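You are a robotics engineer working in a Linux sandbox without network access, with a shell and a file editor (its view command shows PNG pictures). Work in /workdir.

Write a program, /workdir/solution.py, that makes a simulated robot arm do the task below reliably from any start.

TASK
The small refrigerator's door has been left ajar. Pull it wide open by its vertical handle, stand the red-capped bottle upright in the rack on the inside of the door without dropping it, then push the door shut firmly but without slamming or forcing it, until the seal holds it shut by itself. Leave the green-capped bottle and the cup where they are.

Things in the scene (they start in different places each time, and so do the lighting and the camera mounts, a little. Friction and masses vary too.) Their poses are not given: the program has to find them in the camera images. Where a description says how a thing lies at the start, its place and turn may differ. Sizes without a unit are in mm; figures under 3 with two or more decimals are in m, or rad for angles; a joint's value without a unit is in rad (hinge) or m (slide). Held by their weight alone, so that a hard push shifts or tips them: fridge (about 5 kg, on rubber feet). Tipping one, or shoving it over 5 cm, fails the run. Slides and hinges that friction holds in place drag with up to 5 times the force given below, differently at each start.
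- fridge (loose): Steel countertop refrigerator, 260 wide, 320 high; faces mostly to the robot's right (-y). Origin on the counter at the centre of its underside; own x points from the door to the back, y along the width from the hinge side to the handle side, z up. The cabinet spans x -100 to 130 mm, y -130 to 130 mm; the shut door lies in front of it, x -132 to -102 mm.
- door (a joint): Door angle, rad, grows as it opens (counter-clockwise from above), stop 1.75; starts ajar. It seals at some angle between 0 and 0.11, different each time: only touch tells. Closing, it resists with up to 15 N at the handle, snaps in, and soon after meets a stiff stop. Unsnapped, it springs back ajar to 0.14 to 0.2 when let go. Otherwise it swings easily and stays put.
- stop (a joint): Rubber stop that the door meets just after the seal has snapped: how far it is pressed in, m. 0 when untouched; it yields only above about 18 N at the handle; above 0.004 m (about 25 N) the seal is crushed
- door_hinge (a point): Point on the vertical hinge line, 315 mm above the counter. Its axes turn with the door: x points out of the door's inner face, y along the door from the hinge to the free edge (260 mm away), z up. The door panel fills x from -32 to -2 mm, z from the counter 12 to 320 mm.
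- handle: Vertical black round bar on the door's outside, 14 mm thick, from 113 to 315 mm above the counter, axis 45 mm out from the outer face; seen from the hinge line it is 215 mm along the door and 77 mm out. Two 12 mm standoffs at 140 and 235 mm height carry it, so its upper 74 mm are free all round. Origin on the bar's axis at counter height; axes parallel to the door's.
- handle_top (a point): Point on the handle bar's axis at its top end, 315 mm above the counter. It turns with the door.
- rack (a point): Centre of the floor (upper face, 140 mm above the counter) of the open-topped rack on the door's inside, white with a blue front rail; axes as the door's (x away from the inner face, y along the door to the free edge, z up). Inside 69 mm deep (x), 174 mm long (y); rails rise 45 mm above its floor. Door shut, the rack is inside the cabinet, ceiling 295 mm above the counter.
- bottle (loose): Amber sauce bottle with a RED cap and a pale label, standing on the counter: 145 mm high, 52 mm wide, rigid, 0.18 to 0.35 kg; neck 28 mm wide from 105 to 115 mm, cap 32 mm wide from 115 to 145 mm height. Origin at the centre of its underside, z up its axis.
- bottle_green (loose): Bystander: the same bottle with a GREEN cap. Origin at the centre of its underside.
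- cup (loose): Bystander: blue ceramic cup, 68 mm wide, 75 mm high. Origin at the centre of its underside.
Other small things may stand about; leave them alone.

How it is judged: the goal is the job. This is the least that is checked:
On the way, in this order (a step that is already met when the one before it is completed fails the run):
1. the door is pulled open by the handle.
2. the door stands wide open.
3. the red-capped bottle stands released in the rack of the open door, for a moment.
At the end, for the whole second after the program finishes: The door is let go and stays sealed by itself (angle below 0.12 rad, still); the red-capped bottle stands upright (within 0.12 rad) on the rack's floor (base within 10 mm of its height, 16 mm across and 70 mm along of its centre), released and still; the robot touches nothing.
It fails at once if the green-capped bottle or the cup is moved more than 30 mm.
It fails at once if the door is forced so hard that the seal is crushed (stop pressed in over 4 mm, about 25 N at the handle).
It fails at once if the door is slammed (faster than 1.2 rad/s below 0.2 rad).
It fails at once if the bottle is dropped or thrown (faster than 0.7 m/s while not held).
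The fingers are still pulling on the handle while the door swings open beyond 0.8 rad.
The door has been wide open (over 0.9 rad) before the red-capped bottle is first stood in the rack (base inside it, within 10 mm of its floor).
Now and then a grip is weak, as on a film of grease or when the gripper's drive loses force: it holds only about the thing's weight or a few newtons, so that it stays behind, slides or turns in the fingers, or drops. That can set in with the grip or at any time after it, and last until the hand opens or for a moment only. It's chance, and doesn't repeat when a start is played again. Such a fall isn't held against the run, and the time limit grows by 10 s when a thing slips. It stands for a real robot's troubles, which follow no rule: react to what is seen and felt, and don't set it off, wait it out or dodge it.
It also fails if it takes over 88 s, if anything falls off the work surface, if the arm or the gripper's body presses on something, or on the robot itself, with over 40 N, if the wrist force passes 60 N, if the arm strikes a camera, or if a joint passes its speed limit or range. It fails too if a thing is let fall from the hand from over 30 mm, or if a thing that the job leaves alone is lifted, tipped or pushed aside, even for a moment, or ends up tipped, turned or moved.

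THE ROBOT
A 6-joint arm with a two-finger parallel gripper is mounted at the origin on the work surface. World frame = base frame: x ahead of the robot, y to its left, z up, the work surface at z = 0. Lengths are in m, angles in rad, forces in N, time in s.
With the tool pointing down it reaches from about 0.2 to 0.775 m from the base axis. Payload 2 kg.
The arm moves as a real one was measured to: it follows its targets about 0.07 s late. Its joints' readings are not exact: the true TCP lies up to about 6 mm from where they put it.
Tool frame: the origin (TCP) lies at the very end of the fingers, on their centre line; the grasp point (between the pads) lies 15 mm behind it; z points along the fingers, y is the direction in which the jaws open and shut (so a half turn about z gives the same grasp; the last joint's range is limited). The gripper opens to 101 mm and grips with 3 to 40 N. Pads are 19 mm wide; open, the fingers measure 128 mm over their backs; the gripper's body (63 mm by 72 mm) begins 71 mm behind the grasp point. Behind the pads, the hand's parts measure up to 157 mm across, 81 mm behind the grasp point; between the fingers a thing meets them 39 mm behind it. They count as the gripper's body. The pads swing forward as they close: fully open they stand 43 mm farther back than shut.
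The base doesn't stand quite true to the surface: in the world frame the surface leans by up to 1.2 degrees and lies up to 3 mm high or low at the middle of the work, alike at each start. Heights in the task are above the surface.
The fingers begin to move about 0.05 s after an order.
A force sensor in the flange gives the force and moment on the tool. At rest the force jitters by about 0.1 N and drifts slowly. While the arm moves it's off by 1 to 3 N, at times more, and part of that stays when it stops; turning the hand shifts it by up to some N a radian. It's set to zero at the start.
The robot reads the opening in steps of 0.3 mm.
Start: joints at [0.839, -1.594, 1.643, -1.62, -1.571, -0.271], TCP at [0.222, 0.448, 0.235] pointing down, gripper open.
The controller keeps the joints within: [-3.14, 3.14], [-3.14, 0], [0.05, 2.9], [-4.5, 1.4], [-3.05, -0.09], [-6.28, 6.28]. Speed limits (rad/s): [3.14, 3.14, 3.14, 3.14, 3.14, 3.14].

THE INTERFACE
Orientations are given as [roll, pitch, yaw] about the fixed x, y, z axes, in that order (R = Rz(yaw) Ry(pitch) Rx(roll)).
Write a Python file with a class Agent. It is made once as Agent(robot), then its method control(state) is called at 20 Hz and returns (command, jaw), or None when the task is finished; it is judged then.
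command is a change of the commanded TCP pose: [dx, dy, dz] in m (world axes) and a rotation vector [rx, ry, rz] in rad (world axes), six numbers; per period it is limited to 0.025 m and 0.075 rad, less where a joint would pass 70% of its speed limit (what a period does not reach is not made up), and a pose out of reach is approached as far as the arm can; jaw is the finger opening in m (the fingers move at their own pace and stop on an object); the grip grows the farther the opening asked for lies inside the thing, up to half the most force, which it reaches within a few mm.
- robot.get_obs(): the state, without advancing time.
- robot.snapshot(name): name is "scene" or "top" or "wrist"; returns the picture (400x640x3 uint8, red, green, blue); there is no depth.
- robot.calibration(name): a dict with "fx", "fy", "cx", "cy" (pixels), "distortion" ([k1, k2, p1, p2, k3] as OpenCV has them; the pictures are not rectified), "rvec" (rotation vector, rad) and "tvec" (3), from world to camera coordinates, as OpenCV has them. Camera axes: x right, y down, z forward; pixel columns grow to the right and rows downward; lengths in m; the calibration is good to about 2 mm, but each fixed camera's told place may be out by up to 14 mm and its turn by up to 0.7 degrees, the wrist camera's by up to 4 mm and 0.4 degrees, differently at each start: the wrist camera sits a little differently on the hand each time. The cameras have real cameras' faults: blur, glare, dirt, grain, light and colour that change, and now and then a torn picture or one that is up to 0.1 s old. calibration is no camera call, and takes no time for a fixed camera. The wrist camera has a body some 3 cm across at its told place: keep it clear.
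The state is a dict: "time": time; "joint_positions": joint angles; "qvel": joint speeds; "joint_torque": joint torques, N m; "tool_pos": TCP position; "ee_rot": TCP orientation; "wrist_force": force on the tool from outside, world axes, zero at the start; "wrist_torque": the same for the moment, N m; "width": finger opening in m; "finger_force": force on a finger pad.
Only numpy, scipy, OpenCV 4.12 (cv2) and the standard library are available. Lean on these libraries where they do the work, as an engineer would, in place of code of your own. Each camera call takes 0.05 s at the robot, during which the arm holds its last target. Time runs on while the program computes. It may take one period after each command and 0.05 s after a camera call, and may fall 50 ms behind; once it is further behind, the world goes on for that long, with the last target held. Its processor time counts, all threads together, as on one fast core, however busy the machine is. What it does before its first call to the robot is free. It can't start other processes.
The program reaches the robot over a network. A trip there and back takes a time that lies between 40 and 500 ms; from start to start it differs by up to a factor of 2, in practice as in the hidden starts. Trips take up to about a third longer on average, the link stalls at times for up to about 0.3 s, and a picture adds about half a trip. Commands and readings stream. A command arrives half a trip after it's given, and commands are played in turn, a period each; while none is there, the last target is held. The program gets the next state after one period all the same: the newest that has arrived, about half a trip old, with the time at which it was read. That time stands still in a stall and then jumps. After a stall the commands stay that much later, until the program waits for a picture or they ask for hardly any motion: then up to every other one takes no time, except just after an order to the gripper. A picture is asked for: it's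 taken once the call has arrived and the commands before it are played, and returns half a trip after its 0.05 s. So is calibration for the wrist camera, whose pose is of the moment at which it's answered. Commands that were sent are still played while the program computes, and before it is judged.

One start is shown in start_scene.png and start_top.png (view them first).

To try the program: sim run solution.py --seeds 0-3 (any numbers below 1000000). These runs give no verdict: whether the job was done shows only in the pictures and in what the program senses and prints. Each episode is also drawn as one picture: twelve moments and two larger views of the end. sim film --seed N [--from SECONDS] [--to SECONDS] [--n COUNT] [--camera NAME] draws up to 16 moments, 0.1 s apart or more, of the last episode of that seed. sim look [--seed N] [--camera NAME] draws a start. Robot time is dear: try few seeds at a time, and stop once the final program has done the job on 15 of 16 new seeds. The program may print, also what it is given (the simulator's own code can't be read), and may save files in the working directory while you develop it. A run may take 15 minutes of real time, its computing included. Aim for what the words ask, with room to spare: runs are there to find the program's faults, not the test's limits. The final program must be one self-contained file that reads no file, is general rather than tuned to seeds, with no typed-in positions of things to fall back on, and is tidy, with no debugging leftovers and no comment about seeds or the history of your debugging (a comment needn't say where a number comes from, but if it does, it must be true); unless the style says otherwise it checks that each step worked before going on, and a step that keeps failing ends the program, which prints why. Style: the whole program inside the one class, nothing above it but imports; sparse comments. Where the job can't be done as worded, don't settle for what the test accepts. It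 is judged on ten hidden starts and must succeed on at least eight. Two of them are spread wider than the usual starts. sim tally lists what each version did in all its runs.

View /workdir/start_scene.png

View /workdir/start_top.png

```bash
cd /workdir; ls -la; sim --help; sim run --help; sim look --help; sim film --help; nproc; python3 -V
```

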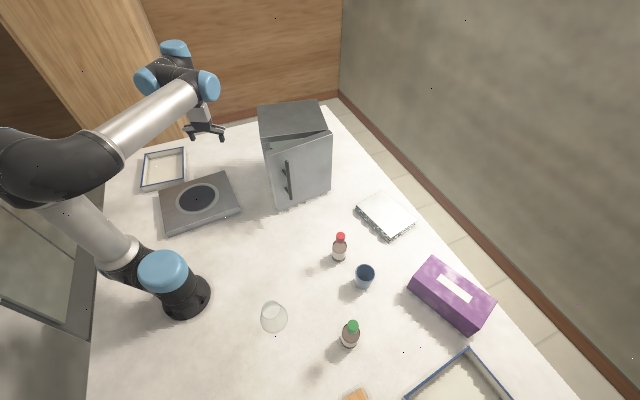

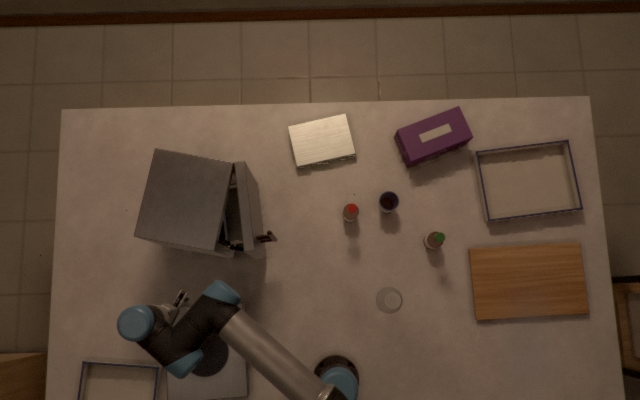

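```text
total 560
drwxr-xr-x  3 agent agent   4096 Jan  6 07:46 .
drwxr-xr-x 23 root  root    4096 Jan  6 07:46 ..
drwxr-xr-x  2 agent agent   4096 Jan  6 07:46 pics
-rw-r--r--  1 agent agent 255217 Jan  1  1970 start_scene.png
-rw-r--r--  1 agent agent 300145 Jan  1  1970 start_top.png
usage: sim [-h] {run,look,film,tally} ...

positional arguments:
  {run,look,film,tally}

options:
  -h, --help            show this help message and exit
usage: sim run [-h] [--seeds SEEDS] [--film] program

positional arguments:
  program

options:
  -h, --help     show this help message and exit
  --seeds SEEDS
  --film
usage: sim look [-h] [--seed SEED] [--camera CAMERA]

options:
  -h, --help       show this help message and exit
  --seed SEED
  --camera CAMERA
usage: sim film [-h] [--seed SEED] [--from START] [--to STOP] [--n N]
                [--camera CAMERA]

options:
  -h, --help       show this help message and exit
  --seed SEED
  --from START
  --to STOP
  --n N
  --camera CAMERA
4
Python 3.13.15
```

```bash
cd /workdir; ls pics; for s in 0 1 2 3 4 5; do sim look --seed $s; done; sim look --seed 0 --camera wrist; ls pics; python3 -c "import matplotlib, PIL"; pip list 2>/dev/null
```

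```text
picture: /workdir/pics/look_1.png
picture: /workdir/pics/look_2.png
picture: /workdir/pics/look_3.png
picture: /workdir/pics/look_4.png
picture: /workdir/pics/look_5.png
picture: /workdir/pics/look_6.png
picture: /workdir/pics/look_7.png
look_1.png
look_2.png
look_3.png
look_4.png
look_5.png
look_6.png
look_7.png
Traceback (most recent call last):
  File "<string>", line 1, in <module>
    import matplotlib, PIL
ModuleNotFoundError: No module named 'matplotlib'
```

```bash
cd /workdir; python3 -c "
import cv2,numpy as np
I=[cv2.imread(f'pics/look_{i}.png') for i in range(1,8)]
print([i.shape for i in I])
cv2.imwrite('m.png',np.vstack([np.hstack(I[0:2]),np.hstack(I[2:4]),np.hstack(I[4:6])]))"
```

View /workdir/m.png

View /workdir/pics/look_7.png

```text
[(400, 640, 3), (400, 640, 3), (400, 640, 3), (400, 640, 3), (400, 640, 3), (400, 640, 3), (400, 640, 3)]
```

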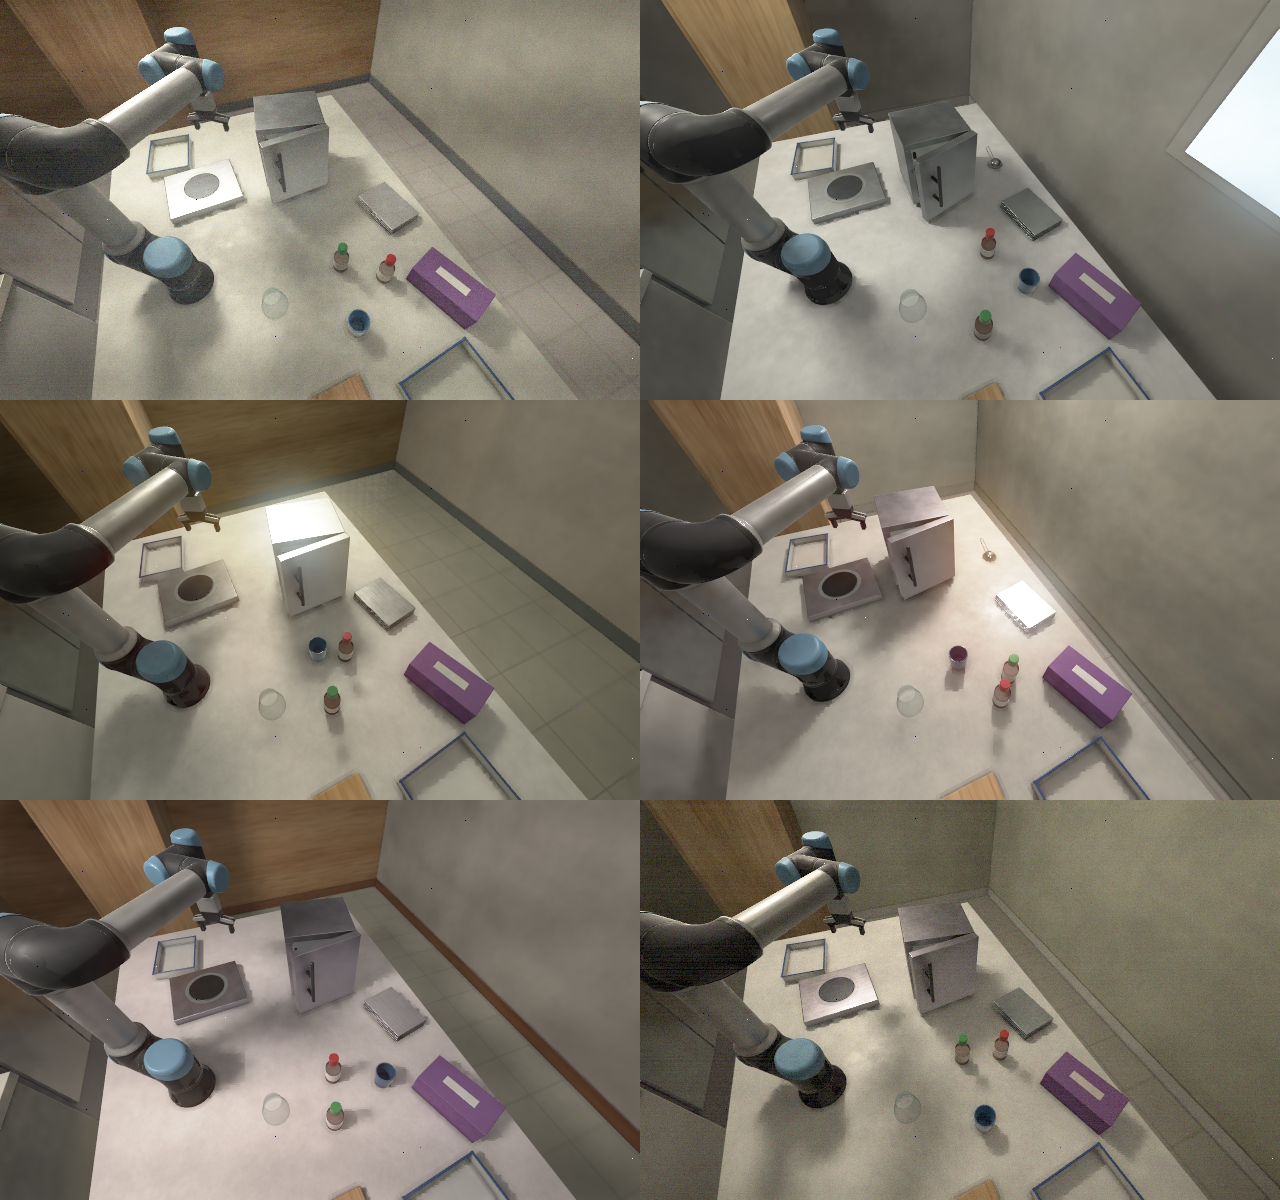

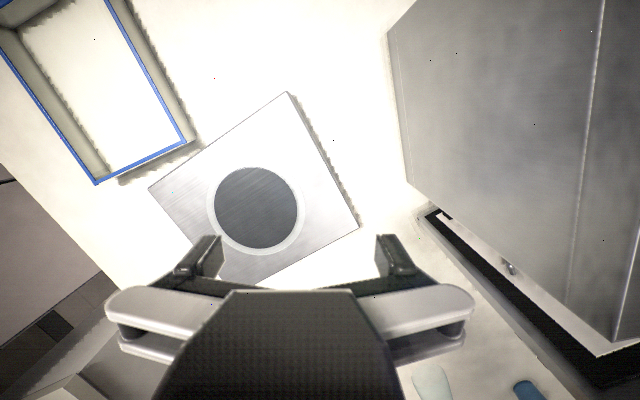

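```bash
mkdir -p /workdir/d; cd /workdir; cat > probe.py <<'E'
import numpy as np, cv2, pickle, time, os
class Agent:
    def __init__(s, robot):
        s.r=robot; s.g=s.run()
    def control(s, st):
        s.st=st
        return next(s.g,None)
    def run(s):
        D={}
        print(s.st)
        for n in ['scene','top','wrist']:
            D[n]=(s.r.snapshot(n), s.r.calibration(n)); print(n,D[n][1], s.r.get_obs()['time'])
        D['st']=s.r.get_obs()
        pickle.dump(D,open('d/p_%d.pkl'%int(time.time()*10),'wb'))
        for i in range(30):
            yield [0,0,0.01 if i<15 else 0,0,0,0], 0.0
            print(round(s.st['time'],3), np.round(s.st['tool_pos'],4), round(s.st['width'],4), np.round(s.st['wrist_force'],2), s.st['finger_force'])
E
sim run probe.py --seeds 0; ls d pics
```

```text
seed 0: ran (3.46 s)
  peaks (forces smoothed over 0.04 s; joint_speed as a share of its limit): {'wrist_N': 2.32, 'joint_speed': 0.22}
  printed:
    {'time': 0.0, 'joint_positions': array([ 0.838692, -1.5939  ,  1.643424, -1.6203  , -1.5708  , -0.27132 ]), 'qvel': array([ 7.05390641e-04, -6.54794554e-04, -2.83446327e-03, -2.98990252e-04,
           -2.46653677e-03,  4.69838385e-05]), 'joint_torque': array([ 6.46860766e-02, -2.10022996e+01, -2.25540146e+01, -2.42915843e+00,
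            1.51677115e-02,  1.58573649e-03]), 'tool_pos': array([0.22231781, 0.44783923, 0.23498207]), 'ee_rot': array([-3.14159074e+00,  2.05676309e-05,  1.11001200e+00]), 'wrist_force': array([0., 0., 0.]), 'wrist_torque': array([-6.89360063e-05, -9.69951632e-04,  5.86733829e-04]), 'finger_force': 0.0, 'width': 0.100804}
    scene {'fx': 276.77777777777777, 'fy': 276.77777777777777, 'cx': 319.5, 'cy': 199.5, 'distortion': array([0.0016, 0.    , 0.    , 0.    , 0.    ]), 'rvec': array([ 2.42316237, -0.48662111,  0.16784636]), 'tvec': array([-0.44526581,  0.30162953,  0.98982812])} 0.125
    top {'fx': 507.1111111111111, 'fy': 507.1111111111111, 'cx': 324.72222222222223, 'cy': 212.83333333333334, 'distortion': array([-0.0007,  0.    ,  0.    ,  0.    ,  0.    ]), 'rvec': array([ 2.13432808, -2.16036589,  0.17846299]), 'tvec': array([0.03420072, 0.54100347, 1.64759105])} 0.2667
    wrist {'fx': 224.2, 'fy': 240.26666666666665, 'cx': 314.43333333333334, 'cy': 197.5, 'distortion': array([0., 0., 0., 0., 0.]), 'rvec': array([-2.70486148,  0.63310906,  0.11912362]), 'tvec': array([-0.01365395,  0.3930212 ,  0.59160708])} 0.5417
    0.6 [0.2223 0.4478 0.235 ] 0.1008 [-0.03 -0.17  0.05] 0.0
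    0.633 [0.2223 0.4478 0.235 ] 0.1008 [-0.04 -0.07 -0.13] 0.0
    0.683 [0.222  0.4475 0.2367] 0.1005 [-1.06  0.77 -3.62] 0.0
    0.717 [0.222  0.4475 0.2413] 0.0986 [-0.69  0.05 -3.07] 0.0
    0.8 [0.2223 0.4478 0.2575] 0.0925 [-0.63  0.57  0.19] 0.0
    0.833 [0.2226 0.4481 0.2627] 0.0893 [-0.97  0.02  2.43] 0.0
    0.892 [0.2223 0.4478 0.2702] 0.0829 [-0.57 -0.2  -3.31] 0.0
    0.942 [0.2222 0.4478 0.2794] 0.0766 [-0.52 -1.02 -1.44] 0.0
    0.992 [0.2223 0.4479 0.2894] 0.0692 [ 0.25  0.69 -1.26] 0.0
    1.05 [0.2224 0.4479 0.3012] 0.0603 [-0.27  0.25 -0.81] 0.0
    1.092 [0.2224 0.4479 0.3095] 0.0533 [-0.49  0.03 -0.7 ] 0.0
    1.15 [0.2224 0.4479 0.3212] 0.0427 [ 0.28  0.   -0.98] 0.0
    1.192 [0.2224 0.4479 0.3295] 0.0367 [ 0.07  0.46 -1.01] 0.0
    1.25 [0.2224 0.4479 0.3412] 0.029 [-0.54 -0.25 -0.38] 0.0
    1.283 [0.2224 0.4479 0.3479] 0.0249 [-1.21  0.26 -0.26] 0.0
    1.325 [0.2224 0.4479 0.3562] 0.0195 [-0.99  0.26 -0.84] 0.0
    1.4 [0.2224 0.4479 0.3712] 0.0102 [-0.18  1.84 -1.47] 0.0
    1.433 [0.2224 0.4479 0.3778] 0.0057 [-0.06 -0.16  0.71] 0.0
    1.5 [0.2226 0.4481 0.3849] 0.0 [-0.27  0.6   0.84] 0.0
    1.542 [0.2225 0.448  0.3853] 0.0 [-0.28  0.23 -0.42] 0.0
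    1.6 [0.2224 0.4479 0.3851] -0.0 [-0.29  0.67 -0.89] 0.0
    1.642 [0.2224 0.4479 0.385 ] -0.0 [ 0.13  0.2  -0.49] 0.0
    1.7 [0.2223 0.4479 0.385 ] -0.0 [-0.03  0.38 -0.82] 0.0
    1.75 [0.2223 0.4479 0.385 ] -0.0 [ 0.22  0.52 -0.95] 0.0
    1.783 [0.2223 0.4479 0.385 ] -0.0 [-0.37  0.48 -0.92] 0.0
    1.85 [0.2223 0.4478 0.385 ] -0.0 [ 0.1   0.75 -0.86] 0.0
    1.892 [0.2223 0.4478 0.385 ] -0.0 [ 0.07  0.54 -0.73] 0.0
    1.95 [0.2223 0.4479 0.385 ] -0.0 [ 0.11  0.55 -0.72] 0.0
    2.0 [0.2223 0.4478 0.385 ] -0.0 [-0.02  0.35 -0.67] 0.0
    2.05 [0.2223 0.4479 0.385 ] -0.0 [-0.05  0.35 -0.96] 0.0
seed 0 drawn, picture: /workdir/pics/film_1_0.png
1 run
d:
p_17992216879.pkl

pics:
film_1_0.png
look_1.png
look_2.png
look_3.png
look_4.png
look_5.png
look_6.png
look_7.png
```

```bash
cd /workdir; cat > t.py <<'E'
import pickle,glob,numpy as np,cv2
from scipy.spatial.transform import Rotation as R
np.set_printoptions(precision=4,suppress=True)
D=pickle.load(open(glob.glob('d/p_*')[0],'rb'))
def cam(c):
    Rm=R.from_rotvec(c['rvec']).as_matrix(); return Rm,-Rm.T@c['tvec']
for n in ['scene','top','wrist']:
    print(n,*cam(D[n][1]))
Rm,p=cam(D['wrist'][1]); Rt=R.from_euler('xyz',D['st']['ee_rot']).as_matrix()
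print(Rt); print('cam in tool',Rt.T@(p-D['st']['tool_pos']),Rt.T@Rm.T)
def bp(n,u,v,z):
    c=D[n][1];Rm,p=cam(c);d=Rm.T@[(u-c['cx'])/c['fx'],(v-c['cy'])/c['fy'],1];return p+d*(z-p[2])/d[2]
for u,v,z in [(254,96,.32),(316,92,.32),(328,125,.32),(262,143,.32),(279,155,.315),(391,259,.14),(343,247,.14),(358,320,.07),(275,295,.1),(430,250,.08),(408,280,.08),(387,185,.02),(357,205,.02),(395,232,.02),(228,160,.04),(243,200,.04)]: print(u,v,bp('scene',u,v,z))
cv2.imwrite('m.png',np.vstack([cv2.resize(D[n][0][:,:,::-1],None,fx=2,fy=2,interpolation=cv2.INTER_CUBIC) for n in ['scene','top']]))
E
python3 t.py
```

View /workdir/m.png

View /workdir/pics/film_1_0.png

```text
scene [[ 0.9228 -0.3852 -0.0027]
 [-0.3017 -0.7183 -0.6269]
 [ 0.2396  0.5793 -0.7791]] [ 0.2648 -0.5283  0.9591]
top [[-0.013  -0.9998  0.0116]
 [-0.9882  0.0111 -0.1528]
 [ 0.1527 -0.0134 -0.9882]] [0.2836 0.0503 1.7104]
wrist [[ 0.8961 -0.4439 -0.0002]
 [-0.4136 -0.8352  0.3625]
 [-0.1611 -0.3248 -0.932 ]] [0.2701 0.5143 0.4089]
[[ 0.4447  0.8957  0.    ]
 [ 0.8957 -0.4447  0.    ]
 [ 0.      0.     -1.    ]]
cam in tool [ 0.0808  0.0132 -0.1739] [[ 0.0009 -0.932  -0.3626]
 [ 1.      0.0009  0.0001]
 [ 0.0002 -0.3626  0.932 ]]
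254 96 [0.4221 0.5749 0.32  ]
316 92 [0.6765 0.5017 0.32  ]
328 125 [0.6302 0.2683 0.32  ]
262 143 [0.3723 0.2635 0.32  ]
279 155 [0.4102 0.1854 0.315 ]
391 259 [ 0.6347 -0.2369  0.14  ]
343 247 [ 0.5106 -0.1373  0.14  ]
358 320 [ 0.4646 -0.3483  0.07  ]
275 295 [ 0.2536 -0.1886  0.1   ]
430 250 [ 0.8082 -0.2389  0.08  ]
408 280 [ 0.673  -0.3024  0.08  ]
387 185 [0.8688 0.1293 0.02  ]
357 205 [0.69   0.0799 0.02  ]
395 232 [ 0.7664 -0.0993  0.02  ]
228 160 [0.2348 0.5515 0.04  ]
243 200 [0.2458 0.2788 0.04  ]
```

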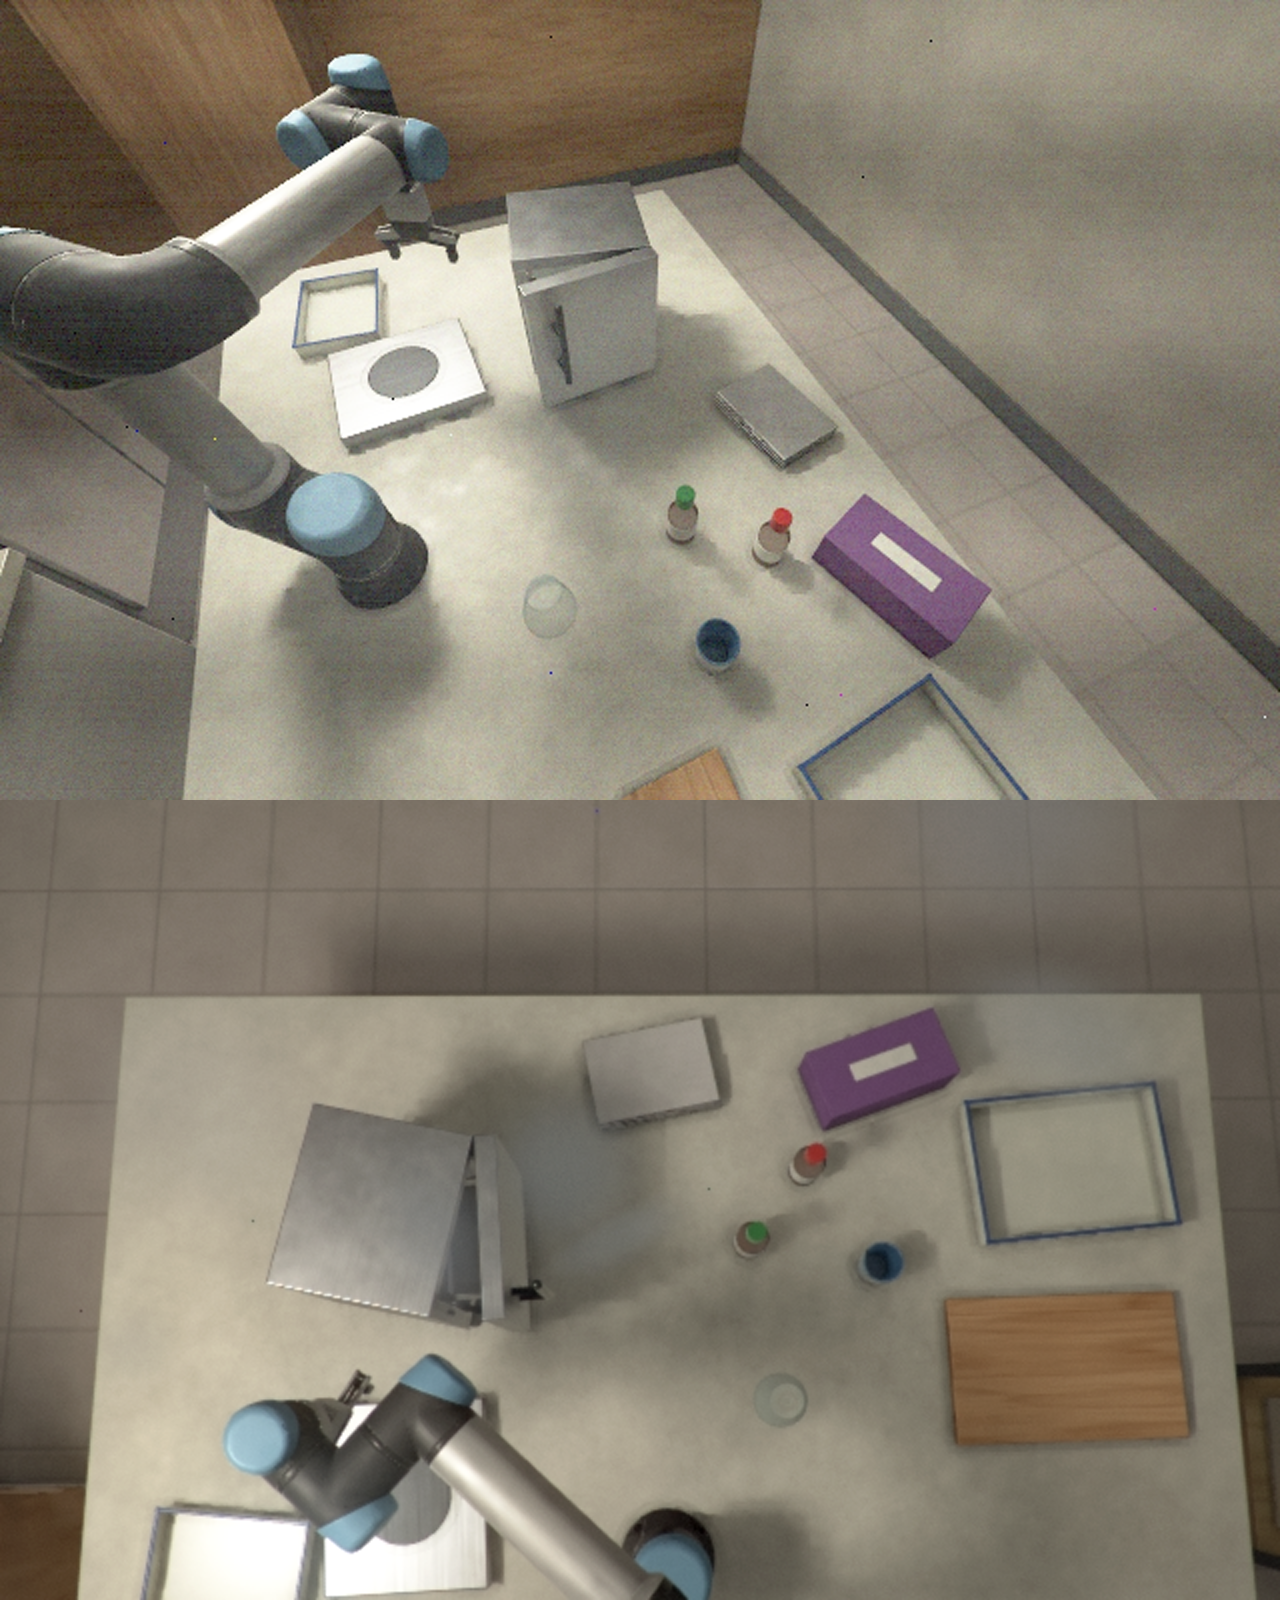

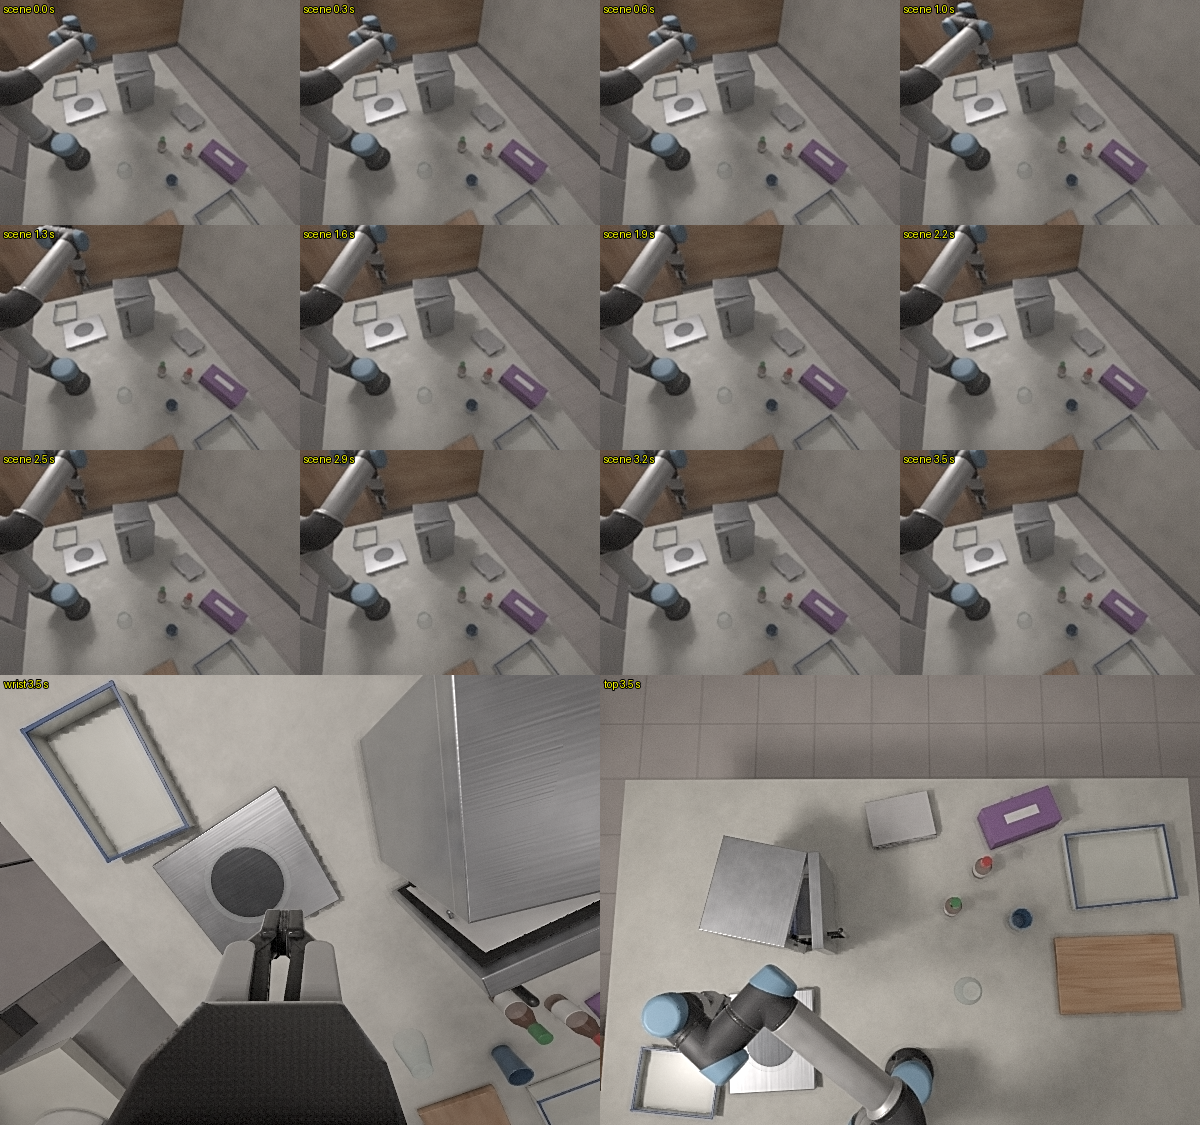

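```bash
cd /workdir; rm d/*; cat > probe.py <<'E'
import numpy as np, cv2, pickle, time, os
from scipy.spatial.transform import Rotation as R
class Agent:
    def __init__(s, robot):
        s.r=robot; s.g=s.run(); s.jaw=0.101
    def control(s, st):
        s.st=st
        return next(s.g,None)
    def go(s,p,yaw,T):
        p=np.array(p);Rt=R.from_euler('xyz',[np.pi,0,yaw]);dr=(Rt*s.R.inv()).as_rotvec();dp=p-s.p
        n=int(T*20);u=np.linspace(0,1,n+1);u=np.diff(u*u*(3-2*u))
        for k in u: yield np.r_[dp*k,dr*k],s.jaw
        s.p=p;s.R=Rt
        for k in range(5): yield np.zeros(6),s.jaw
    def shot(s,n):
        t=s.r.get_obs()['time'];im=s.r.snapshot(n);t1=s.r.get_obs()['time'];c=s.r.calibration(n);st=s.r.get_obs()
        s.D.append((n,im,c,st))
        if n=='wrist':
            Rm=R.from_rotvec(c['rvec']).as_matrix();Rt=R.from_euler('xyz',st['ee_rot']).as_matrix()
            print(round(t1-t,2),round(st['time']-t1,2),np.round(Rt.T@(-Rm.T@c['tvec']-st['tool_pos']),4),np.round(R.from_matrix(Rt.T@Rm.T).as_rotvec(),4),np.round(st['tool_pos']-s.p,4))
    def run(s):
        s.D=[];s.p=s.st['tool_pos'].copy();s.R=R.from_euler('xyz',s.st['ee_rot'])
        for n in ['scene','top']: s.shot(n)
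        yield from s.go([.23,.42,.42],1.1,1.)
        yield from s.go([.47,.25,.43],0.,1.6)
        s.shot('wrist')
        s.jaw=0.04
        yield from s.go([.42,.19,.37],0.,.8)
        s.shot('wrist')
        yield from s.go([.47,-.2,.3],-1.57,2.)
        s.shot('wrist')
        pickle.dump(s.D,open('d/p_%d.pkl'%(abs(hash(tuple(s.D[0][2]['tvec'])))%100000),'wb'))
E
sim run probe.py --seeds 0-7; ls d
```

```text
seed 0: ran (8.86 s)
  peaks (forces smoothed over 0.04 s; joint_speed as a share of its limit): {'wrist_N': 2.33, 'joint_speed': 0.25}
  printed:
    0.19 0.11 [ 0.0808  0.0132 -0.1739] [-0.291  -0.2911  1.5502] [-0.  0.  0.]
    0.18 0.08 [ 0.0808  0.0132 -0.1739] [-0.291  -0.2911  1.5502] [0. 0. 0.]
    0.19 0.08 [ 0.0808  0.0132 -0.1739] [-0.291  -0.2911  1.5502] [0. 0. 0.]
seed 1: ran (8.52 s)
  peaks (forces smoothed over 0.04 s; joint_speed as a share of its limit): {'wrist_N': 1.08, 'joint_speed': 0.25}
  printed:
    0.15 0.04 [ 0.0808  0.0132 -0.1739] [-0.291  -0.2911  1.5502] [ 0. -0. -0.]
    0.13 0.07 [ 0.0808  0.0132 -0.1739] [-0.291  -0.2911  1.5502] [ 0. -0.  0.]
    0.14 0.04 [ 0.0808  0.0132 -0.1739] [-0.291  -0.2911  1.5502] [ 0.  0. -0.]
seed 2: ran (8.75 s)
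  peaks (forces smoothed over 0.04 s; joint_speed as a share of its limit): {'wrist_N': 1.09, 'joint_speed': 0.25}
  printed:
    0.14 0.05 [ 0.0808  0.0132 -0.1739] [-0.291  -0.2911  1.5502] [ 0. -0.  0.]
    0.23 0.07 [ 0.0808  0.0132 -0.1739] [-0.291  -0.2911  1.5502] [ 0. -0.  0.]
    0.13 0.05 [ 0.0808  0.0132 -0.1739] [-0.291  -0.2911  1.5502] [0. 0. 0.]
seed 3: ran (8.85 s)
  peaks (forces smoothed over 0.04 s; joint_speed as a share of its limit): {'wrist_N': 1.09, 'joint_speed': 0.25}
  printed:
    0.18 0.08 [ 0.0808  0.0132 -0.1739] [-0.291  -0.2911  1.5502] [-0. -0.  0.]
    0.19 0.08 [ 0.0808  0.0132 -0.1739] [-0.291  -0.2911  1.5502] [-0.  0.  0.]
    0.25 0.07 [ 0.0808  0.0132 -0.1739] [-0.291  -0.2911  1.5502] [ 0. -0. -0.]
seed 4: ran (8.81 s)
  peaks (forces smoothed over 0.04 s; joint_speed as a share of its limit): {'wrist_N': 2.22, 'joint_speed': 0.25}
  printed:
    0.18 0.1 [ 0.0808  0.0132 -0.1739] [-0.291  -0.2911  1.5502] [0. 0. 0.]
    0.22 0.07 [ 0.0808  0.0132 -0.1739] [-0.291  -0.2911  1.5502] [-0.  0.  0.]
    0.19 0.07 [ 0.0808  0.0132 -0.1739] [-0.291  -0.2911  1.5502] [-0.  0.  0.]
seed 5: ran (9.08 s)
  peaks (forces smoothed over 0.04 s; joint_speed as a share of its limit): {'wrist_N': 2.86, 'joint_speed': 0.25}
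  printed:
    0.23 0.08 [ 0.0808  0.0132 -0.1739] [-0.291  -0.2911  1.5502] [ 0. -0. -0.]
    0.19 0.08 [ 0.0808  0.0132 -0.1739] [-0.291  -0.2911  1.5502] [ 0. -0.  0.]
    0.19 0.08 [ 0.0808  0.0132 -0.1739] [-0.291  -0.2911  1.5502] [ 0. -0. -0.]
seed 6: ran (8.58 s)
  peaks (forces smoothed over 0.04 s; joint_speed as a share of its limit): {'wrist_N': 3.03, 'joint_speed': 0.25}
  printed:
    0.14 0.05 [ 0.0808  0.0132 -0.1739] [-0.291  -0.2911  1.5502] [-0.  0. -0.]
    0.14 0.06 [ 0.0808  0.0132 -0.1739] [-0.291  -0.2911  1.5502] [-0.  0. -0.]
    0.14 0.07 [ 0.0808  0.0132 -0.1739] [-0.291  -0.2911  1.5502] [-0.  0. -0.]
seed 7: ran (8.57 s)
  peaks (forces smoothed over 0.04 s; joint_speed as a share of its limit): {'wrist_N': 1.08, 'joint_speed': 0.25}
  printed:
    0.14 0.05 [ 0.0808  0.0132 -0.1739] [-0.291  -0.2911  1.5502] [ 0. -0.  0.]
    0.14 0.06 [ 0.0808  0.0132 -0.1739] [-0.291  -0.2911  1.5502] [-0. -0.  0.]
    0.15 0.05 [ 0.0808  0.0132 -0.1739] [-0.291  -0.2911  1.5502] [-0.  0.  0.]
seed 0 drawn, picture: /workdir/pics/film_9_0.png
seed 1 drawn, picture: /workdir/pics/film_9_1.png
seed 2 drawn, picture: /workdir/pics/film_9_2.png
seed 3 drawn, picture: /workdir/pics/film_9_3.png
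seed 4 drawn, picture: /workdir/pics/film_9_4.png
seed 5 drawn, picture: /workdir/pics/film_9_5.png
seed 6 drawn, picture: /workdir/pics/film_9_6.png
seed 7 drawn, picture: /workdir/pics/film_9_7.png
8 run
p_13548.pkl
p_30367.pkl
p_37343.pkl
p_45329.pkl
p_54793.pkl
p_58396.pkl
p_71510.pkl
p_92495.pkl
```

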